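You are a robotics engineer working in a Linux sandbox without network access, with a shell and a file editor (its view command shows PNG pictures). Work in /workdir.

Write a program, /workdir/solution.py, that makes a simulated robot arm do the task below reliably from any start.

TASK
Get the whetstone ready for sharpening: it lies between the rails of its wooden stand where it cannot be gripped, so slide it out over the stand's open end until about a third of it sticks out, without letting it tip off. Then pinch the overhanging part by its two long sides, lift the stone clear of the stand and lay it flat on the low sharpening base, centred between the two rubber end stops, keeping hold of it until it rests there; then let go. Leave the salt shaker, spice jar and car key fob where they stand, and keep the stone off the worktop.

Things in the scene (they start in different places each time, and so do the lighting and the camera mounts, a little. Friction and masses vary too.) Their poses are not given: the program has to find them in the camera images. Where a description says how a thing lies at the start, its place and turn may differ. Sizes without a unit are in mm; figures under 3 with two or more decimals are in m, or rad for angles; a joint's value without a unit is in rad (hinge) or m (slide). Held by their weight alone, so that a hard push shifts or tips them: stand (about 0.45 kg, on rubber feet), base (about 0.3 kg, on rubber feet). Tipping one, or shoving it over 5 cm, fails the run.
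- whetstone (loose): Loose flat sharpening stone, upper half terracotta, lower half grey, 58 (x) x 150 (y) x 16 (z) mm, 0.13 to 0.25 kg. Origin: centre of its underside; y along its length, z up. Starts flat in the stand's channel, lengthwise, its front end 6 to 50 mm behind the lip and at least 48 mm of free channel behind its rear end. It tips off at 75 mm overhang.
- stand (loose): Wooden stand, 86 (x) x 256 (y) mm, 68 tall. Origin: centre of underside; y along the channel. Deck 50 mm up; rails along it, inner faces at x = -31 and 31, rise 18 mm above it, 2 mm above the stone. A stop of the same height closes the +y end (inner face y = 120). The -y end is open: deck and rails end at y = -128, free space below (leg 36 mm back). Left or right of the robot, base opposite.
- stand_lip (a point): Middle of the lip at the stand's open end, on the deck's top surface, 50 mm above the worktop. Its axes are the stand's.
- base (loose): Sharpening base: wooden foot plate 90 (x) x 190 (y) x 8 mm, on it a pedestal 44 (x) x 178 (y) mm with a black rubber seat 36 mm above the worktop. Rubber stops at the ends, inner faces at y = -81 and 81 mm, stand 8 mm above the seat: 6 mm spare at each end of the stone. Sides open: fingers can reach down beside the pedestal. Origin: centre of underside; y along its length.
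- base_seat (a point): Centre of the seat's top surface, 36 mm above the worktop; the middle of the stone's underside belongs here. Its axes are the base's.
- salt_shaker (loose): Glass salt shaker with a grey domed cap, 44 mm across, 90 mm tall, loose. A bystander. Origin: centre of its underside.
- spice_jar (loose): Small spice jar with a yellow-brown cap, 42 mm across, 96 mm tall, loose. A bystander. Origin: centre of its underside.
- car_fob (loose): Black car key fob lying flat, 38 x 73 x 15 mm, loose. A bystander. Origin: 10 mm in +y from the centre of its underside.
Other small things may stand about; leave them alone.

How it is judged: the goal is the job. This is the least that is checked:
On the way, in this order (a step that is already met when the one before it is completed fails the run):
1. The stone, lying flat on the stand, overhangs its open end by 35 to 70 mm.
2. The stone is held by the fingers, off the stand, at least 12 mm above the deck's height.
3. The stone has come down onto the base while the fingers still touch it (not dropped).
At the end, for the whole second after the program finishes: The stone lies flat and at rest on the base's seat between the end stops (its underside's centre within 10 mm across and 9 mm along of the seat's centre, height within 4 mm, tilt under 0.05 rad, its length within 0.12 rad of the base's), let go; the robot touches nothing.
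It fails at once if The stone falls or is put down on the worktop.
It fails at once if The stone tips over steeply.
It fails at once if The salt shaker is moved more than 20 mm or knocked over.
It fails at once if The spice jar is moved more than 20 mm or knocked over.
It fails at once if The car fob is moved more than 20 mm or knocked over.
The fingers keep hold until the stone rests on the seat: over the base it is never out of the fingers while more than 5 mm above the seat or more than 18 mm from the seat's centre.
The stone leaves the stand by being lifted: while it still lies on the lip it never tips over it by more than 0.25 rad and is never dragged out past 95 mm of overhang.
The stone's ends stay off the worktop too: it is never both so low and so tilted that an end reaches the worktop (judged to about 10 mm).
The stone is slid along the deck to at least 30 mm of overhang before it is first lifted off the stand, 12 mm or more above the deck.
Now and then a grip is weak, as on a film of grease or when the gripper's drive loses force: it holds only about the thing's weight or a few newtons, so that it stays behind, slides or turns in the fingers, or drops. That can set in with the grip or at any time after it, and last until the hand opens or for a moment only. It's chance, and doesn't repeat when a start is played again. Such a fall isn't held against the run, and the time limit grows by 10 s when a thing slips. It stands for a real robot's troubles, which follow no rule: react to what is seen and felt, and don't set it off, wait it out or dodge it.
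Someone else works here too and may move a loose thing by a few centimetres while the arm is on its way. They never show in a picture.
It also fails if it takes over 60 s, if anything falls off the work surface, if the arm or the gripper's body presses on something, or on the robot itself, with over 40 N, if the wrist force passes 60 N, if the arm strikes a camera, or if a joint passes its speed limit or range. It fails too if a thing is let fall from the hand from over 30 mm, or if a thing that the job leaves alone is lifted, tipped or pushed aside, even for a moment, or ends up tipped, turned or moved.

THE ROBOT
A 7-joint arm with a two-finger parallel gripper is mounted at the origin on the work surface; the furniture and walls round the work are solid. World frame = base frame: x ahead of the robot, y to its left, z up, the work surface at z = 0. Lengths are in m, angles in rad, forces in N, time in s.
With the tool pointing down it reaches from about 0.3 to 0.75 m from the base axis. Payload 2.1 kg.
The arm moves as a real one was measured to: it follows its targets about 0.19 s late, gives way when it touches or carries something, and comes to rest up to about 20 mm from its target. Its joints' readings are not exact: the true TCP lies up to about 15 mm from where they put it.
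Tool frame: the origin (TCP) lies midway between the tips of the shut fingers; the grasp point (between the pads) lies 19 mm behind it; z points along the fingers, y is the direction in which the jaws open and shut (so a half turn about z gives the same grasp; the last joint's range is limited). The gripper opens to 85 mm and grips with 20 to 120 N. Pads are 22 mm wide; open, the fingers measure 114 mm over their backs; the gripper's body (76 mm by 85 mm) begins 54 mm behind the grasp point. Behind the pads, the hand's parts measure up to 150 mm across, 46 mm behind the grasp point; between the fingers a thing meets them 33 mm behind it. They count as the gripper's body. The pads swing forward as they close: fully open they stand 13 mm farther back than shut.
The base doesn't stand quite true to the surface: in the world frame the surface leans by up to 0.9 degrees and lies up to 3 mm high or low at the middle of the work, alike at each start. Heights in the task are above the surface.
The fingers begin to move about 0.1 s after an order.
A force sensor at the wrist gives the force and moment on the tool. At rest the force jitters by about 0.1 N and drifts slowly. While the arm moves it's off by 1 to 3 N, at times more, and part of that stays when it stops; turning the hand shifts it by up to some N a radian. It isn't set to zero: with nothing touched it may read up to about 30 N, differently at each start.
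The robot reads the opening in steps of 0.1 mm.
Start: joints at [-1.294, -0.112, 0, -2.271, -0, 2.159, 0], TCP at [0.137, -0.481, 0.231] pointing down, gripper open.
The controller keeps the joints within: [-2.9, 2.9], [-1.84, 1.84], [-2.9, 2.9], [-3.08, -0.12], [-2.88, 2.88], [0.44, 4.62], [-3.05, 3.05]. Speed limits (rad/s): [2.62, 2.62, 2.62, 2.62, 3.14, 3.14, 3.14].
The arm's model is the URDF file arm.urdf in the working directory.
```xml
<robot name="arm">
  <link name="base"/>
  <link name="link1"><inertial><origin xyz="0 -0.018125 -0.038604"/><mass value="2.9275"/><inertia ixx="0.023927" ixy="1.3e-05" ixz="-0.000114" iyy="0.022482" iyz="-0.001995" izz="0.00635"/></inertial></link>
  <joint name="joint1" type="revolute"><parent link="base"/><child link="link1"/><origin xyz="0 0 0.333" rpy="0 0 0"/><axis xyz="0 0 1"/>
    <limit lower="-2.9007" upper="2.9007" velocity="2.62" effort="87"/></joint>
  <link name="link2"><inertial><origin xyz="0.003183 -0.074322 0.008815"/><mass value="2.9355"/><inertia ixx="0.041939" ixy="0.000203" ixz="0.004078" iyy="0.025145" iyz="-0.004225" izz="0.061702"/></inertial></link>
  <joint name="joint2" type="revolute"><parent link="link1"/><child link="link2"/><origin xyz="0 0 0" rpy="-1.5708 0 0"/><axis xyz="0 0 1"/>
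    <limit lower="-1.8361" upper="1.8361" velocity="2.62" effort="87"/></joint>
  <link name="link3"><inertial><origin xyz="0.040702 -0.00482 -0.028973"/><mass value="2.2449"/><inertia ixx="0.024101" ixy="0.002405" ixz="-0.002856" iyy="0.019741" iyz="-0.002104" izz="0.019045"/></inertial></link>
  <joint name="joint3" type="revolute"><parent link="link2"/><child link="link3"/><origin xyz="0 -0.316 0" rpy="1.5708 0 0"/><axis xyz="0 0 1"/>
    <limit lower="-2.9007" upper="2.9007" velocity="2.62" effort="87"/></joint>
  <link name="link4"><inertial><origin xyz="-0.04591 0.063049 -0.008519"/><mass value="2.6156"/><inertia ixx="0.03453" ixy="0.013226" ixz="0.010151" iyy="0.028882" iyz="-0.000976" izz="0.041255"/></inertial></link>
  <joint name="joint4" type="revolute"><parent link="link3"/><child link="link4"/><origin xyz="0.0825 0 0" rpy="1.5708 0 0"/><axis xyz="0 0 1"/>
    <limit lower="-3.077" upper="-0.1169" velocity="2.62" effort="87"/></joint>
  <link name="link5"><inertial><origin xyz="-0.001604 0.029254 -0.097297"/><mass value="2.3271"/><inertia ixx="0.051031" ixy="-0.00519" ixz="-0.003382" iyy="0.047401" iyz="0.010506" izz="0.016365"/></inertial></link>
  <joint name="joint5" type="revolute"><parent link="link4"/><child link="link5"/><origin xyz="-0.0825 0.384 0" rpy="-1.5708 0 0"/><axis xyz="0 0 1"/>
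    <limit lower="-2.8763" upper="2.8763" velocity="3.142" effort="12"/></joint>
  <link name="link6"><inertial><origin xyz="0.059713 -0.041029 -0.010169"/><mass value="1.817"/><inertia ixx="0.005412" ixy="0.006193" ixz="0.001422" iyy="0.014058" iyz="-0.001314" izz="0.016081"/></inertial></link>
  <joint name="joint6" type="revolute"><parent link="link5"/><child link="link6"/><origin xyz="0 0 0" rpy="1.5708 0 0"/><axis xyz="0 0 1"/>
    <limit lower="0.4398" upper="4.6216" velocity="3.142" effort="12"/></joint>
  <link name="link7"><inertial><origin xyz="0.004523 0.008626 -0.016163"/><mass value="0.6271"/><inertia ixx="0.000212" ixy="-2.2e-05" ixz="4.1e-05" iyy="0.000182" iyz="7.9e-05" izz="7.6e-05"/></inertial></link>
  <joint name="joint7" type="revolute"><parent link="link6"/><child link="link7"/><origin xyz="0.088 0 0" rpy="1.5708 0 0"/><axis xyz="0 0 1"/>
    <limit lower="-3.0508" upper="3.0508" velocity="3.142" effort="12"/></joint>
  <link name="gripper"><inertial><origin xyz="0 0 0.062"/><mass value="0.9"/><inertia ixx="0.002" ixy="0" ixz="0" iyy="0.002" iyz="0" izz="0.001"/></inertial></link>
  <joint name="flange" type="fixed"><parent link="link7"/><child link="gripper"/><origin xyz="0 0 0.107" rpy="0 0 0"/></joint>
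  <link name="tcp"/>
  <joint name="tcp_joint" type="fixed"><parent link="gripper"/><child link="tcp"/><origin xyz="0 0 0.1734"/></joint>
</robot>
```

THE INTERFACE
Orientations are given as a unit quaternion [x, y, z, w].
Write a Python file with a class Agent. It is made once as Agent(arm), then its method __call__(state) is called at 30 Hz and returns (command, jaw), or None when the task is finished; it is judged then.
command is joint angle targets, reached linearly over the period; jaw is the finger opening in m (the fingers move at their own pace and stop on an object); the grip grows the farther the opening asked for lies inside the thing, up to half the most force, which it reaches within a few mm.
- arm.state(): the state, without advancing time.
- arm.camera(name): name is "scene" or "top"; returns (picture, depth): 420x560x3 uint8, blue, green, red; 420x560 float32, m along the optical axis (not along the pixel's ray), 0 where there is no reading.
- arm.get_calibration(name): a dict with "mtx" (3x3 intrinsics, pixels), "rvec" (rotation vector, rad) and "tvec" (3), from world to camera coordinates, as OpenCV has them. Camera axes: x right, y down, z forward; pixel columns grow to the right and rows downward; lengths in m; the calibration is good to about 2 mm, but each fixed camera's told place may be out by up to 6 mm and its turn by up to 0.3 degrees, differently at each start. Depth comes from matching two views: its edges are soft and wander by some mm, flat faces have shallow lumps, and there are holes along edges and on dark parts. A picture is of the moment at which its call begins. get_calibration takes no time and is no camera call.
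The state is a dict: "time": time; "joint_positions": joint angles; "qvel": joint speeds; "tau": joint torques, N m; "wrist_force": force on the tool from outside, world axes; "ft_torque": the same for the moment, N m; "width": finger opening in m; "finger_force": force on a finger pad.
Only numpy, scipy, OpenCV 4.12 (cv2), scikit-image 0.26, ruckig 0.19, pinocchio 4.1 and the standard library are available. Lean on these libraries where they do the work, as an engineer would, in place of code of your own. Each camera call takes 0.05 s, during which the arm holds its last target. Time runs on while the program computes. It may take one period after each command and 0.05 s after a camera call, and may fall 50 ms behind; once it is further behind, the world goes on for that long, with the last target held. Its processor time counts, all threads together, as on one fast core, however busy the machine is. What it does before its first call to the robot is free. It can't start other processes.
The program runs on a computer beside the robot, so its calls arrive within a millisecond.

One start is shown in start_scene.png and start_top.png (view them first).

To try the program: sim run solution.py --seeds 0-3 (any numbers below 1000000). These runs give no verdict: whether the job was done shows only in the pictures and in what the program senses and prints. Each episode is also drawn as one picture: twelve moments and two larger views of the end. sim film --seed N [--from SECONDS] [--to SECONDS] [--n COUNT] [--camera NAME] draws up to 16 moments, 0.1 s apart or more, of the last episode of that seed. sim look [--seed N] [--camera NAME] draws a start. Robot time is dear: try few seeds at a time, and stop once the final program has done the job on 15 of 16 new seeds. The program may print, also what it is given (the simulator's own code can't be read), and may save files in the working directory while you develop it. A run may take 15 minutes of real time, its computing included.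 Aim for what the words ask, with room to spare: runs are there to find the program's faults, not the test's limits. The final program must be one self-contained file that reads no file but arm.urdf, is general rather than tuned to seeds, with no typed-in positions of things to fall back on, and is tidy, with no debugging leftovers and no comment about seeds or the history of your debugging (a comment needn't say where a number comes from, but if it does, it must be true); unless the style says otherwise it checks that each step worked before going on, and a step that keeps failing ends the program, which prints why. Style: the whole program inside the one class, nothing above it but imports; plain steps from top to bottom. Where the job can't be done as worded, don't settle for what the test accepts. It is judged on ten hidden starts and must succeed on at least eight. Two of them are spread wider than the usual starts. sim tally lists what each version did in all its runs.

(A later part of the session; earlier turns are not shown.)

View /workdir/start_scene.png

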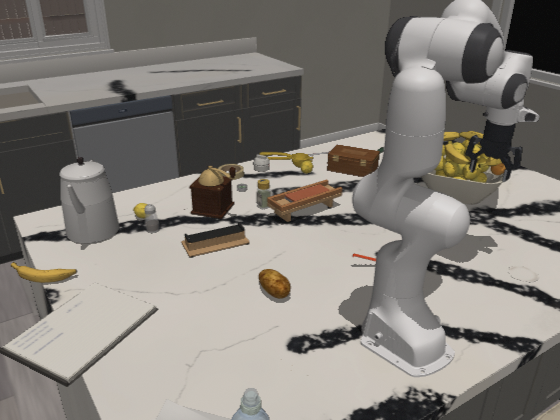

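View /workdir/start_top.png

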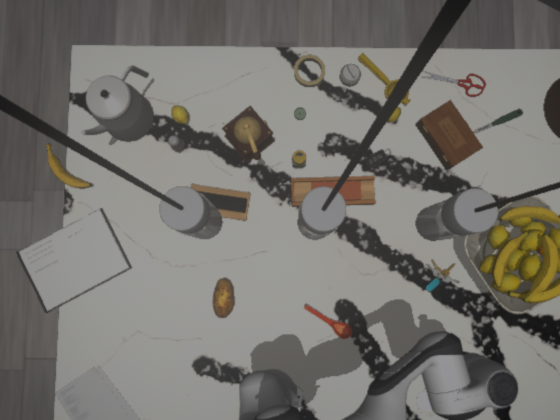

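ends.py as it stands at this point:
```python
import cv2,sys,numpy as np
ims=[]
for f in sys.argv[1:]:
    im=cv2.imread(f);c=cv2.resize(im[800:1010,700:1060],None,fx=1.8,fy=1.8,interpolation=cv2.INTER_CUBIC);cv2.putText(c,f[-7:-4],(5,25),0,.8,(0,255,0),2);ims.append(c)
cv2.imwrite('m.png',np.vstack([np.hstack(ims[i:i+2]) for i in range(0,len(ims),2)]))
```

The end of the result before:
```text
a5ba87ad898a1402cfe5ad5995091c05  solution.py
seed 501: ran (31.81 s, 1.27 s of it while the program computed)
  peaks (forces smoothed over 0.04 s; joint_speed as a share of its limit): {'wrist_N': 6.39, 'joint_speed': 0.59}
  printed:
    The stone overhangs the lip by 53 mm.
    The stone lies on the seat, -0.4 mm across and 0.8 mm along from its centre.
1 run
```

```bash
cd /workdir && sim run solution.py --seeds 600-607 | tee o.txt | grep -v drawn; python3 ends.py $(grep -o '/workdir/pics/film.*png' o.txt)
```

View /workdir/m.png

```text
seed 600: ran (31.46 s, 1.36 s of it while the program computed)
  peaks (forces smoothed over 0.04 s; joint_speed as a share of its limit): {'wrist_N': 7.48, 'joint_speed': 0.65}
  printed:
    The stone overhangs the lip by 48 mm.
    The stone lies on the seat, 1.5 mm across and 3.0 mm along from its centre.
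seed 601: ran (32.32 s, 1.29 s of it while the program computed)
  peaks (forces smoothed over 0.04 s; joint_speed as a share of its limit): {'wrist_N': 6.3, 'joint_speed': 0.63}
  printed:
    The stone overhangs the lip by 46 mm.
    The stone lies on the seat, 3.6 mm across and 0.4 mm along from its centre.
seed 602: ran (32.4 s, 1.37 s of it while the program computed)
  peaks (forces smoothed over 0.04 s; joint_speed as a share of its limit): {'wrist_N': 8.62, 'joint_speed': 0.64}
  printed:
    The stone overhangs the lip by 52 mm.
    The stone lies on the seat, 1.2 mm across and -2.5 mm along from its centre.
seed 603: ran (32.32 s, 1.36 s of it while the program computed)
  peaks (forces smoothed over 0.04 s; joint_speed as a share of its limit): {'wrist_N': 10.33, 'joint_speed': 0.65}
  printed:
    The stone overhangs the lip by 50 mm.
    The stone lies on the seat, 0.7 mm across and -0.2 mm along from its centre.
seed 604: ran (33.74 s, 1.41 s of it while the program computed)
  peaks (forces smoothed over 0.04 s; joint_speed as a share of its limit): {'wrist_N': 6.2, 'joint_speed': 0.57}; upsets: ['base was moved 19 mm at 20.2 s']
  printed:
    The stone overhangs the lip by 45 mm.
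    The stone lies on the seat, -0.6 mm across and -1.5 mm along from its centre.
seed 605: ran (32.31 s, 1.38 s of it while the program computed)
  peaks (forces smoothed over 0.04 s; joint_speed as a share of its limit): {'wrist_N': 11.53, 'joint_speed': 0.65}
  printed:
    The stone overhangs the lip by 60 mm.
    The stone lies on the seat, 1.2 mm across and -0.4 mm along from its centre.
seed 606: ran (32.89 s, 1.32 s of it while the program computed)
  peaks (forces smoothed over 0.04 s; joint_speed as a share of its limit): {'wrist_N': 20.88, 'joint_speed': 0.71}; upsets: ['base was moved 31 mm at 3.7 s']
  printed:
    The stone overhangs the lip by 58 mm.
    The stone lies on the seat, 0.8 mm across and 0.2 mm along from its centre.
seed 607: ran (31.77 s, 1.33 s of it while the program computed)
  peaks (forces smoothed over 0.04 s; joint_speed as a share of its limit): {'wrist_N': 9.06, 'joint_speed': 0.59}; upsets: ['base was moved 21 mm at 2.0 s']
  printed:
    The stone overhangs the lip by 51 mm.
    The stone lies on the seat, -0.3 mm across and -2.1 mm along from its centre.
8 run
```

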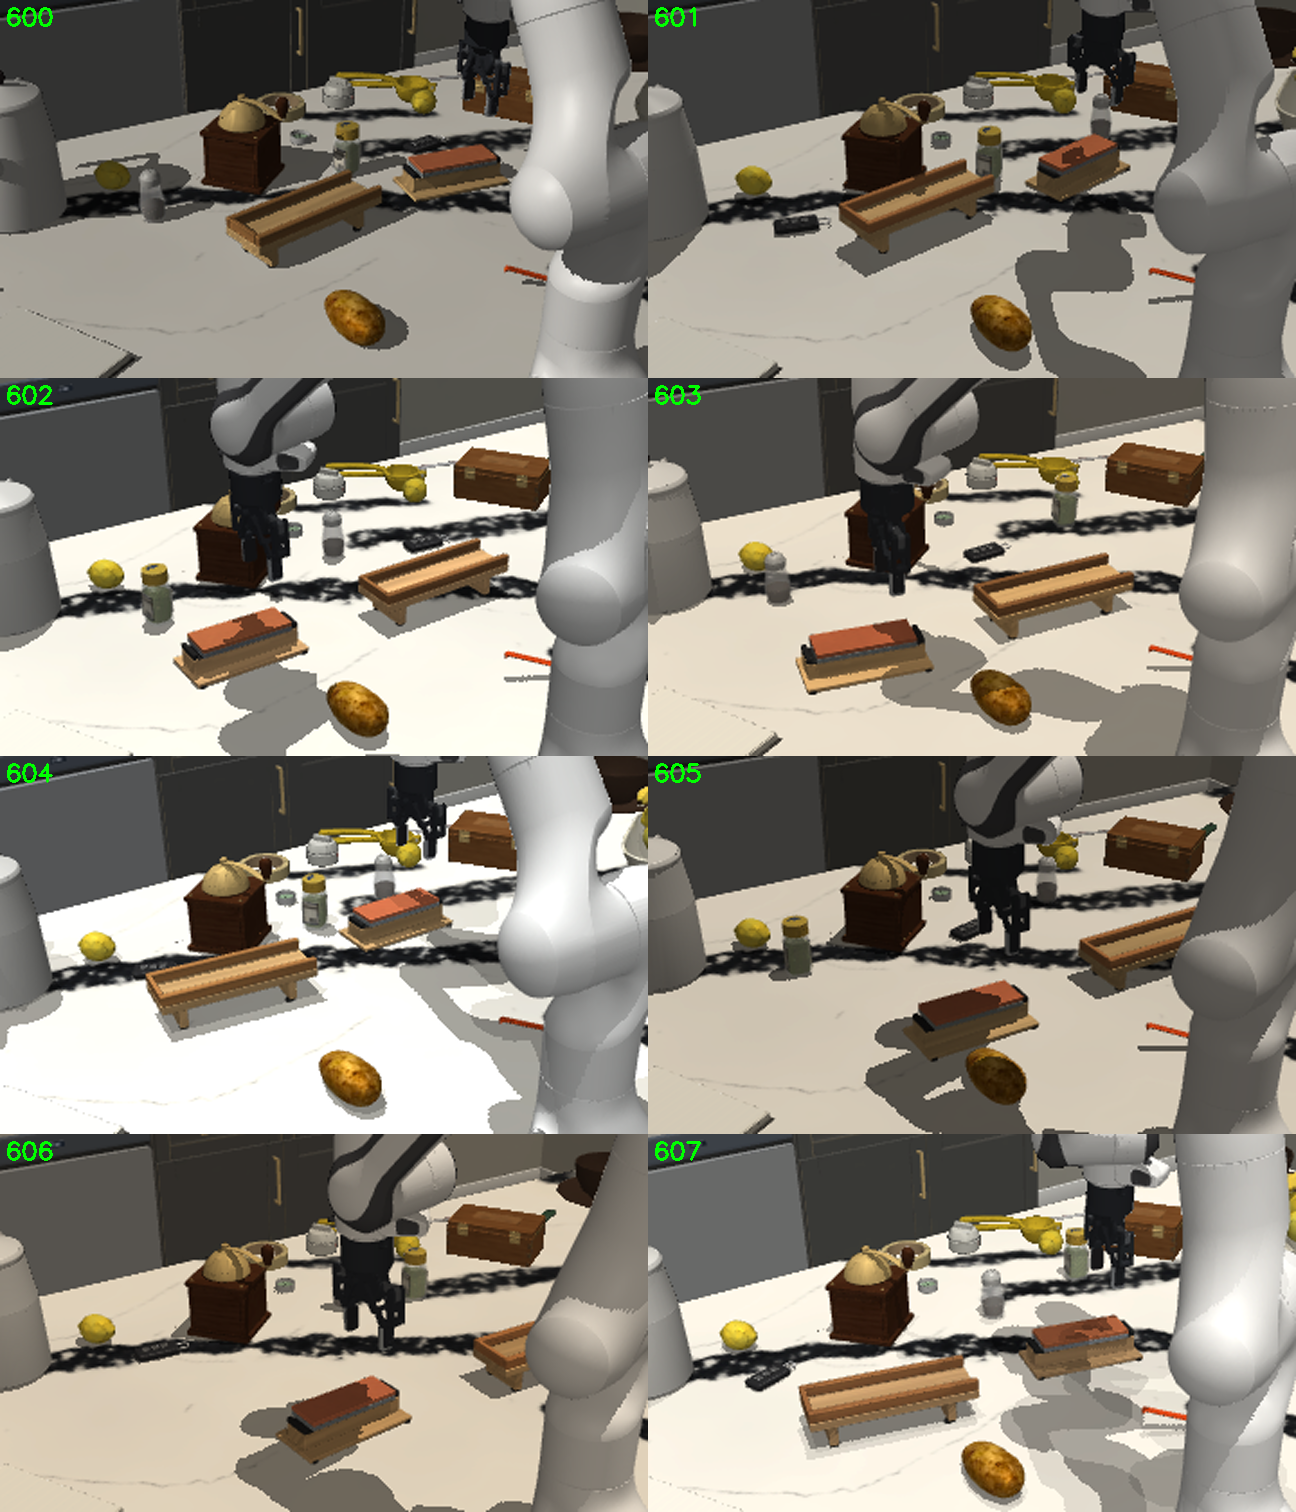

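```bash
cd /workdir && ls pics/film_*_606.png; cp pics/film_*_606.png m1.png; sim run solution.py --seeds 608-615 | tee o.txt | grep -v drawn; python3 ends.py $(grep -o '/workdir/pics/film.*png' o.txt)
```

View /workdir/m.png

View /workdir/m1.png

```text
pics/film_135_606.png
seed 608: ran (6.05 s, 0.85 s of it while the program computed)
  peaks (forces smoothed over 0.04 s; joint_speed as a share of its limit): {'wrist_N': 22.57, 'joint_speed': 0.62}; upsets: ['base was moved 16 mm at 3.7 s']
  printed:
    Giving up: the hand has run into something.
seed 609: ran (32.42 s, 1.29 s of it while the program computed)
  peaks (forces smoothed over 0.04 s; joint_speed as a share of its limit): {'wrist_N': 5.85, 'joint_speed': 0.6}; upsets: ['base was moved 28 mm at 2.1 s']
  printed:
    The stone overhangs the lip by 50 mm.
    The stone lies on the seat, -1.3 mm across and -2.5 mm along from its centre.
seed 610: ran (32.22 s, 1.29 s of it while the program computed)
  peaks (forces smoothed over 0.04 s; joint_speed as a share of its limit): {'wrist_N': 7.64, 'joint_speed': 0.59}
  printed:
    The stone overhangs the lip by 53 mm.
    The stone lies on the seat, -1.6 mm across and 0.8 mm along from its centre.
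seed 611: ran (33.02 s, 1.28 s of it while the program computed)
  peaks (forces smoothed over 0.04 s; joint_speed as a share of its limit): {'wrist_N': 5.77, 'joint_speed': 0.58}
  printed:
    The stone overhangs the lip by 49 mm.
    The stone lies on the seat, -0.0 mm across and -0.6 mm along from its centre.
seed 612: ran (31.74 s, 1.34 s of it while the program computed)
  peaks (forces smoothed over 0.04 s; joint_speed as a share of its limit): {'wrist_N': 9.02, 'joint_speed': 0.65}
  printed:
    The stone overhangs the lip by 50 mm.
    The stone lies on the seat, 0.7 mm across and -0.3 mm along from its centre.
seed 613: ran (32.57 s, 1.24 s of it while the program computed)
  peaks (forces smoothed over 0.04 s; joint_speed as a share of its limit): {'wrist_N': 7.85, 'joint_speed': 0.65}
  printed:
    The stone overhangs the lip by 48 mm.
    The stone lies on the seat, -4.1 mm across and 1.1 mm along from its centre.
seed 614: ran (32.5 s, 1.27 s of it while the program computed)
  peaks (forces smoothed over 0.04 s; joint_speed as a share of its limit): {'wrist_N': 7.9, 'joint_speed': 0.65}
  printed:
    The stone overhangs the lip by 48 mm.
    The stone lies on the seat, 2.0 mm across and -0.4 mm along from its centre.
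seed 615: ran (33.88 s, 1.32 s of it while the program computed)
  peaks (forces smoothed over 0.04 s; joint_speed as a share of its limit): {'wrist_N': 11.85, 'joint_speed': 0.57}; upsets: ['base was moved 25 mm at 2.0 s']
  printed:
    The stone overhangs the lip by 50 mm.
    The stone lies on the seat, -1.4 mm across and 2.3 mm along from its centre.
8 run
```

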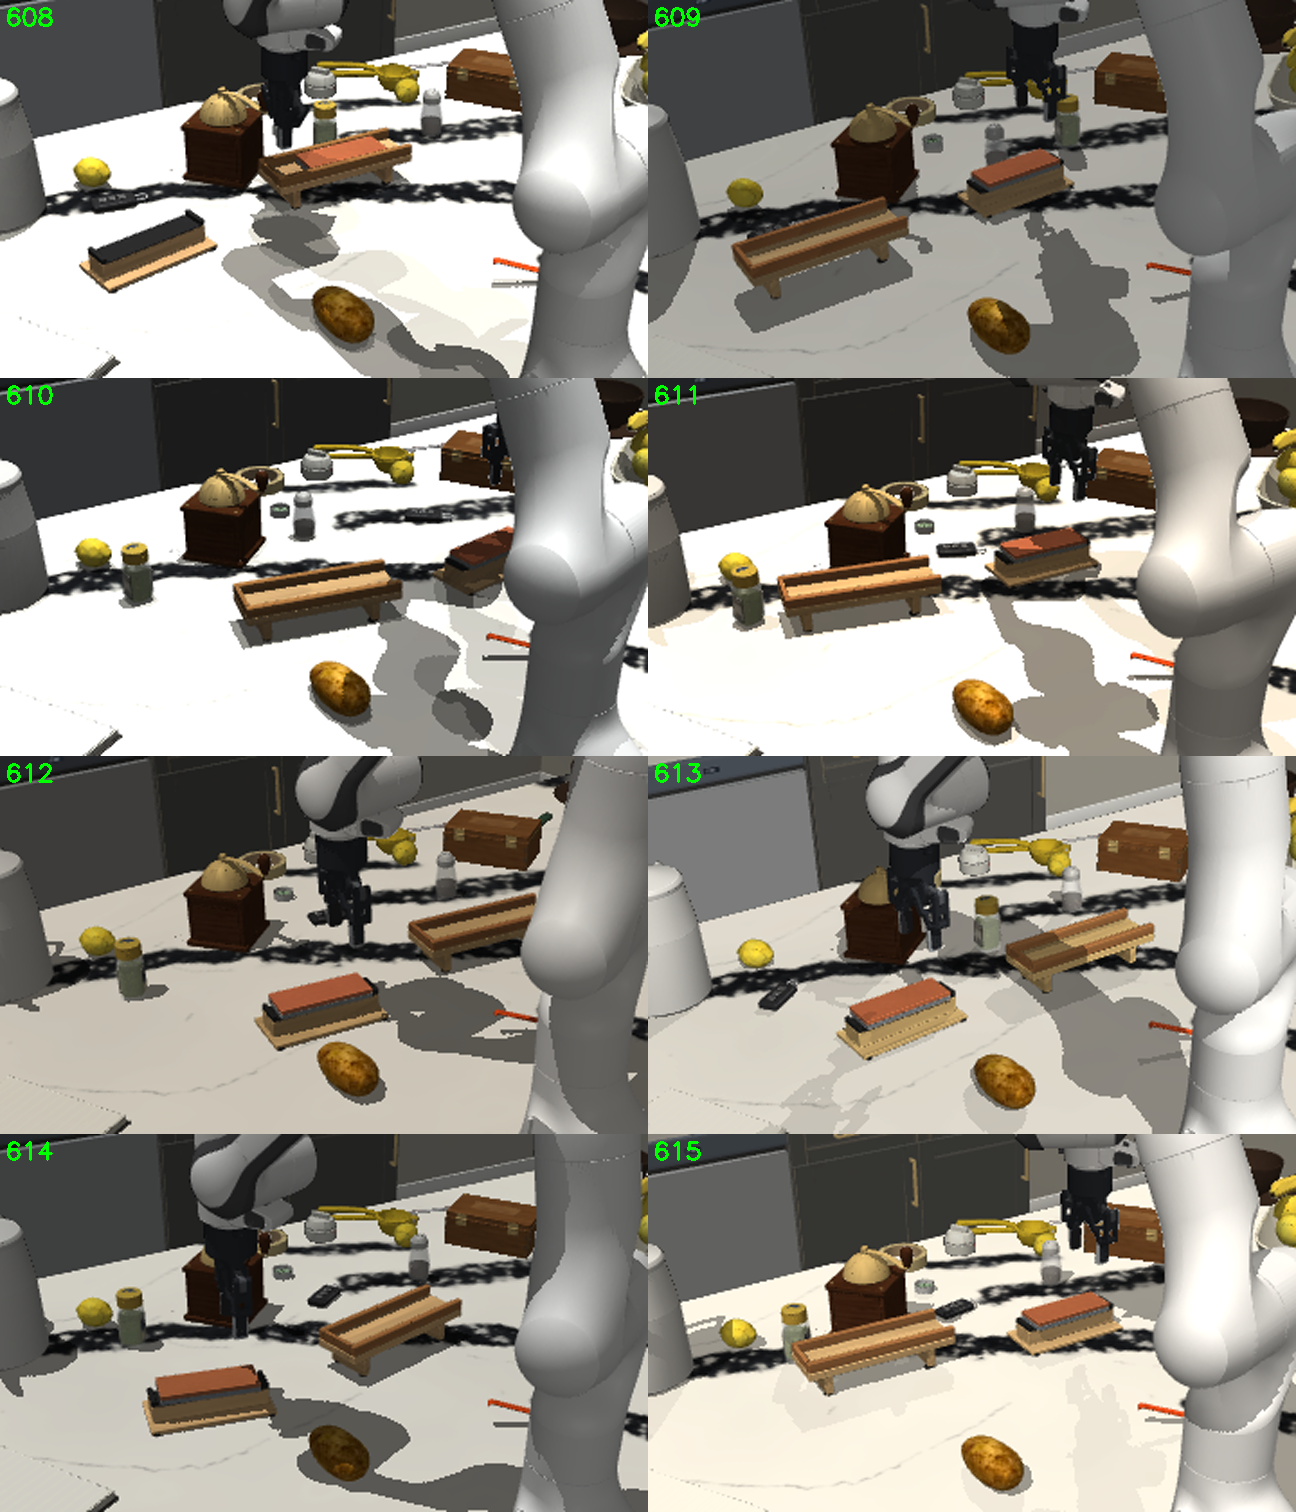

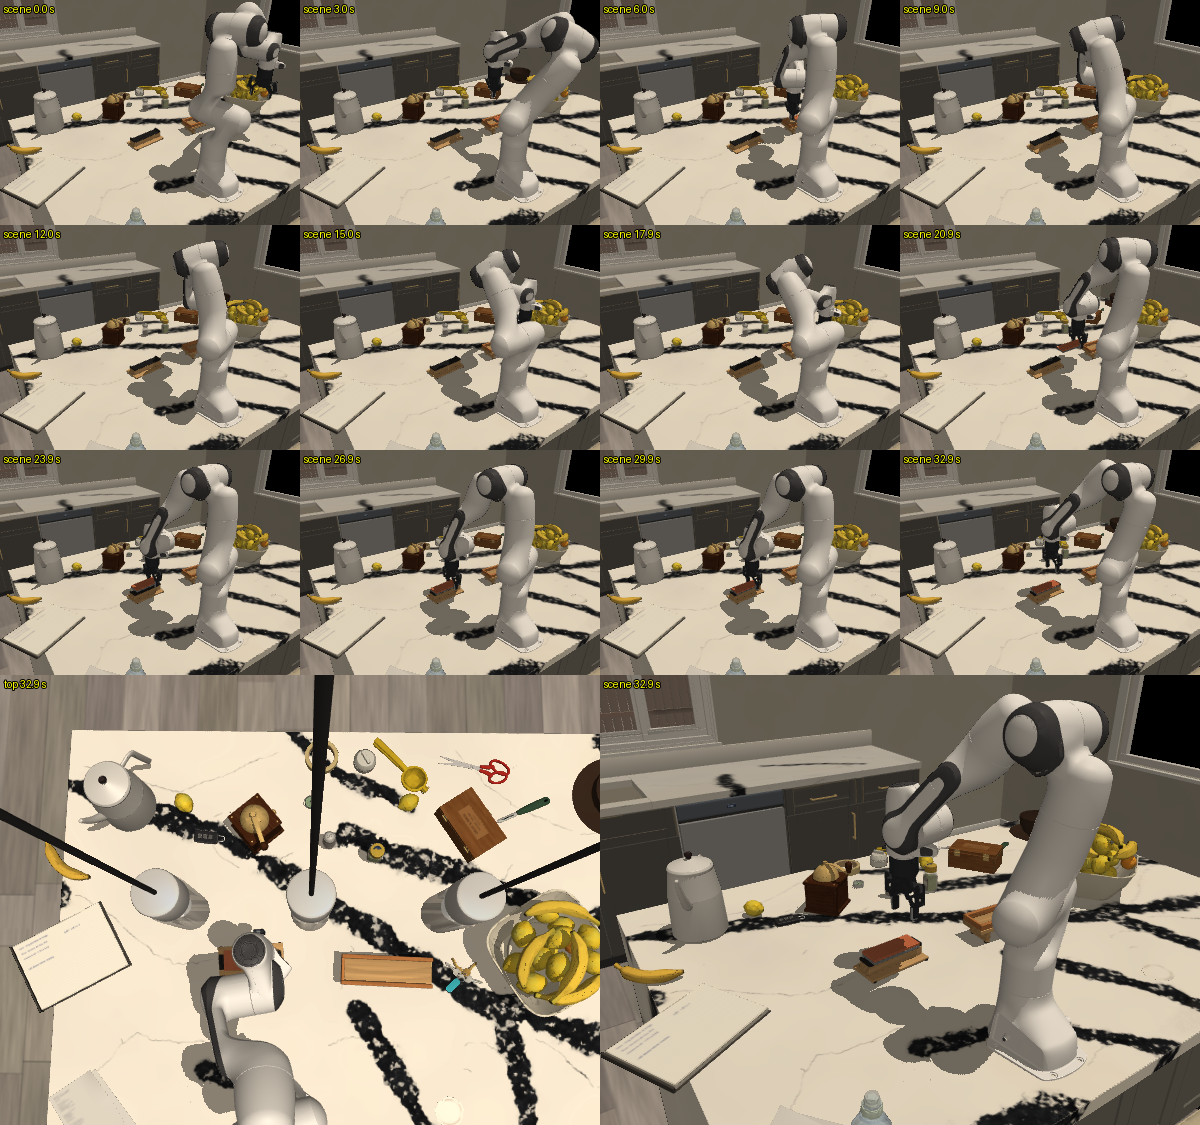

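```bash
cd /workdir && sim film --seed 608 --from 3.6 --to 6.0 --n 8 | tee o.txt; python3 - <<'EOF'
import cv2,numpy as np
im=cv2.imread(open('/workdir/o.txt').read().split()[-1]);print(im.shape);t=[]
for r in range(2):
    t.append(np.hstack([cv2.resize(im[r*225+55:r*225+130,c*300+95:c*300+165],None,fx=4.5,fy=4.5,interpolation=cv2.INTER_CUBIC) for c in range(4)]))
cv2.imwrite('/workdir/m.png',np.vstack(t))
EOF
sim tally | tail -25; md5sum solution.py; wc -l solution.py
```

View /workdir/m.png

```text
picture: /workdir/pics/part_12_608.png
(900, 1200, 3)
versions 1-50: 92 runs
version 51, dev.py: 1 runs, on seeds 305; peak wrist force 14 N, highest fall 1 mm, largest shift of a thing to be left alone 0 mm
version 52, dev_A.py: 1 runs, on seeds 305; peak wrist force 14 N, highest fall 19 mm, largest shift of a thing to be left alone 0 mm
version 53, dev.py: 1 runs, on seeds 102; peak wrist force 8 N, highest fall 0 mm, largest shift of a thing to be left alone 0 mm
version 54, solution.py: 16 runs, on seeds 400-415; peak wrist force 13 N, highest fall 12 mm, largest shift of a thing to be left alone 1 mm
version 55, dev.py: 1 runs, on seeds 409; peak wrist force 7 N, highest fall 12 mm, largest shift of a thing to be left alone 1 mm
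version 56, solution.py: 9 runs, on seeds 409,500-507; peak wrist force 9 N, highest fall 1 mm, largest shift of a thing to be left alone 1 mm
version 57, dev.py: 1 runs, on seeds 501; peak wrist force 7 N, highest fall 0 mm, largest shift of a thing to be left alone 1 mm
version 58, solution.py: 1 runs, on seeds 501; peak wrist force 6 N, highest fall 0 mm, largest shift of a thing to be left alone 1 mm
version 59, dev.py: 1 runs, on seeds 501; peak wrist force 7 N, highest fall 0 mm, largest shift of a thing to be left alone 1 mm
version 60, solution.py: 1 runs, on seeds 501; peak wrist force 6 N, highest fall 0 mm, largest shift of a thing to be left alone 1 mm
version 61, dev.py: 1 runs, on seeds 501; peak wrist force 6 N, highest fall 0 mm, largest shift of a thing to be left alone 1 mm
version 62, solution.py as it stands: 17 runs, on seeds 501,600-615; peak wrist force 23 N, highest fall 1 mm, largest shift of a thing to be left alone 1 mm
a5ba87ad898a1402cfe5ad5995091c05  solution.py
1102 solution.py
```

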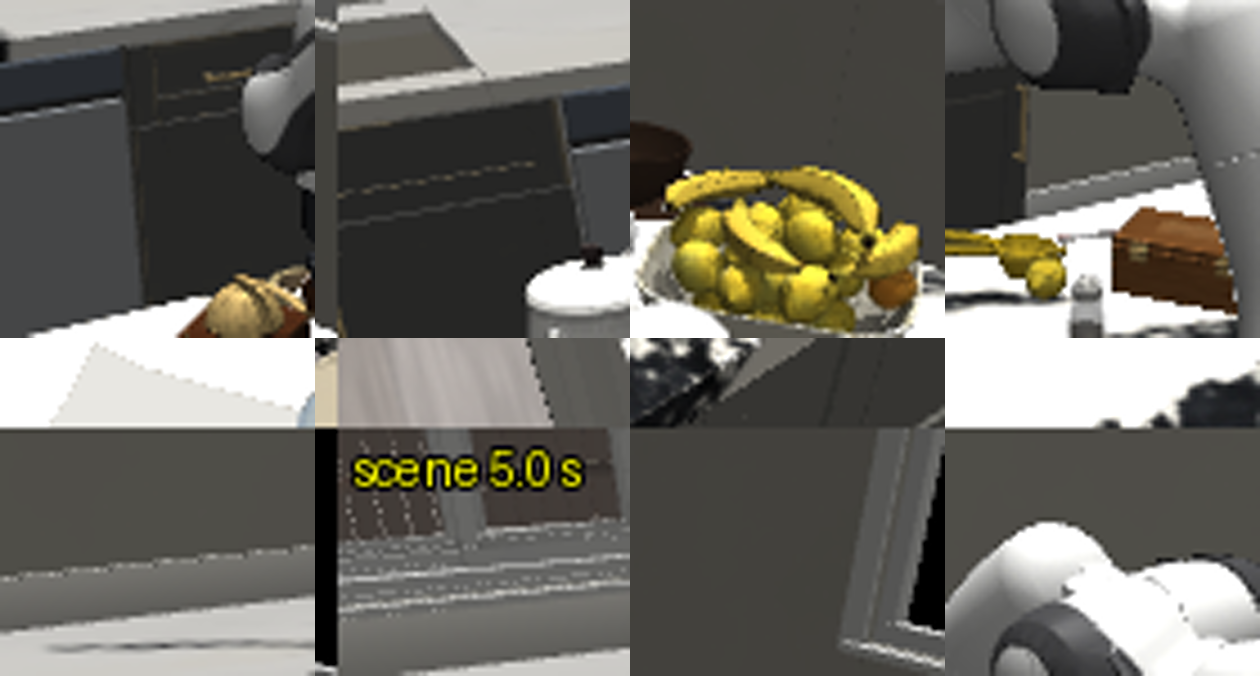

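View /workdir/pics/part_12_608.png

```bash
cd /workdir && md5sum solution.py && wc -l solution.py && sim tally | tail -15
```

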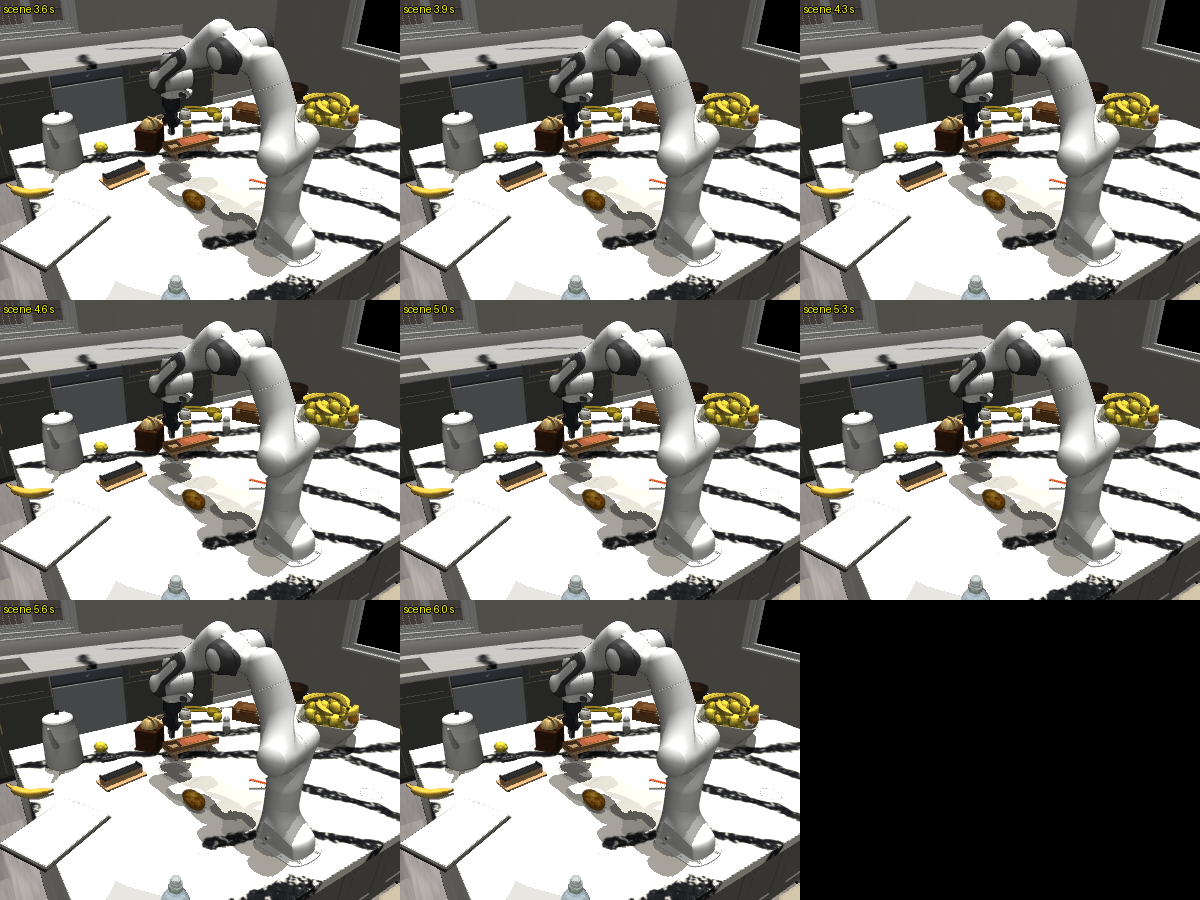

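```text
a5ba87ad898a1402cfe5ad5995091c05  solution.py
1102 solution.py
versions 1-50: 92 runs
version 51, dev.py: 1 runs, on seeds 305; peak wrist force 14 N, highest fall 1 mm, largest shift of a thing to be left alone 0 mm
version 52, dev_A.py: 1 runs, on seeds 305; peak wrist force 14 N, highest fall 19 mm, largest shift of a thing to be left alone 0 mm
version 53, dev.py: 1 runs, on seeds 102; peak wrist force 8 N, highest fall 0 mm, largest shift of a thing to be left alone 0 mm
version 54, solution.py: 16 runs, on seeds 400-415; peak wrist force 13 N, highest fall 12 mm, largest shift of a thing to be left alone 1 mm
version 55, dev.py: 1 runs, on seeds 409; peak wrist force 7 N, highest fall 12 mm, largest shift of a thing to be left alone 1 mm
version 56, solution.py: 9 runs, on seeds 409,500-507; peak wrist force 9 N, highest fall 1 mm, largest shift of a thing to be left alone 1 mm
version 57, dev.py: 1 runs, on seeds 501; peak wrist force 7 N, highest fall 0 mm, largest shift of a thing to be left alone 1 mm
version 58, solution.py: 1 runs, on seeds 501; peak wrist force 6 N, highest fall 0 mm, largest shift of a thing to be left alone 1 mm
version 59, dev.py: 1 runs, on seeds 501; peak wrist force 7 N, highest fall 0 mm, largest shift of a thing to be left alone 1 mm
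version 60, solution.py: 1 runs, on seeds 501; peak wrist force 6 N, highest fall 0 mm, largest shift of a thing to be left alone 1 mm
version 61, dev.py: 1 runs, on seeds 501; peak wrist force 6 N, highest fall 0 mm, largest shift of a thing to be left alone 1 mm
version 62, solution.py as it stands: 17 runs, on seeds 501,600-615; peak wrist force 23 N, highest fall 1 mm, largest shift of a thing to be left alone 1 mm
```

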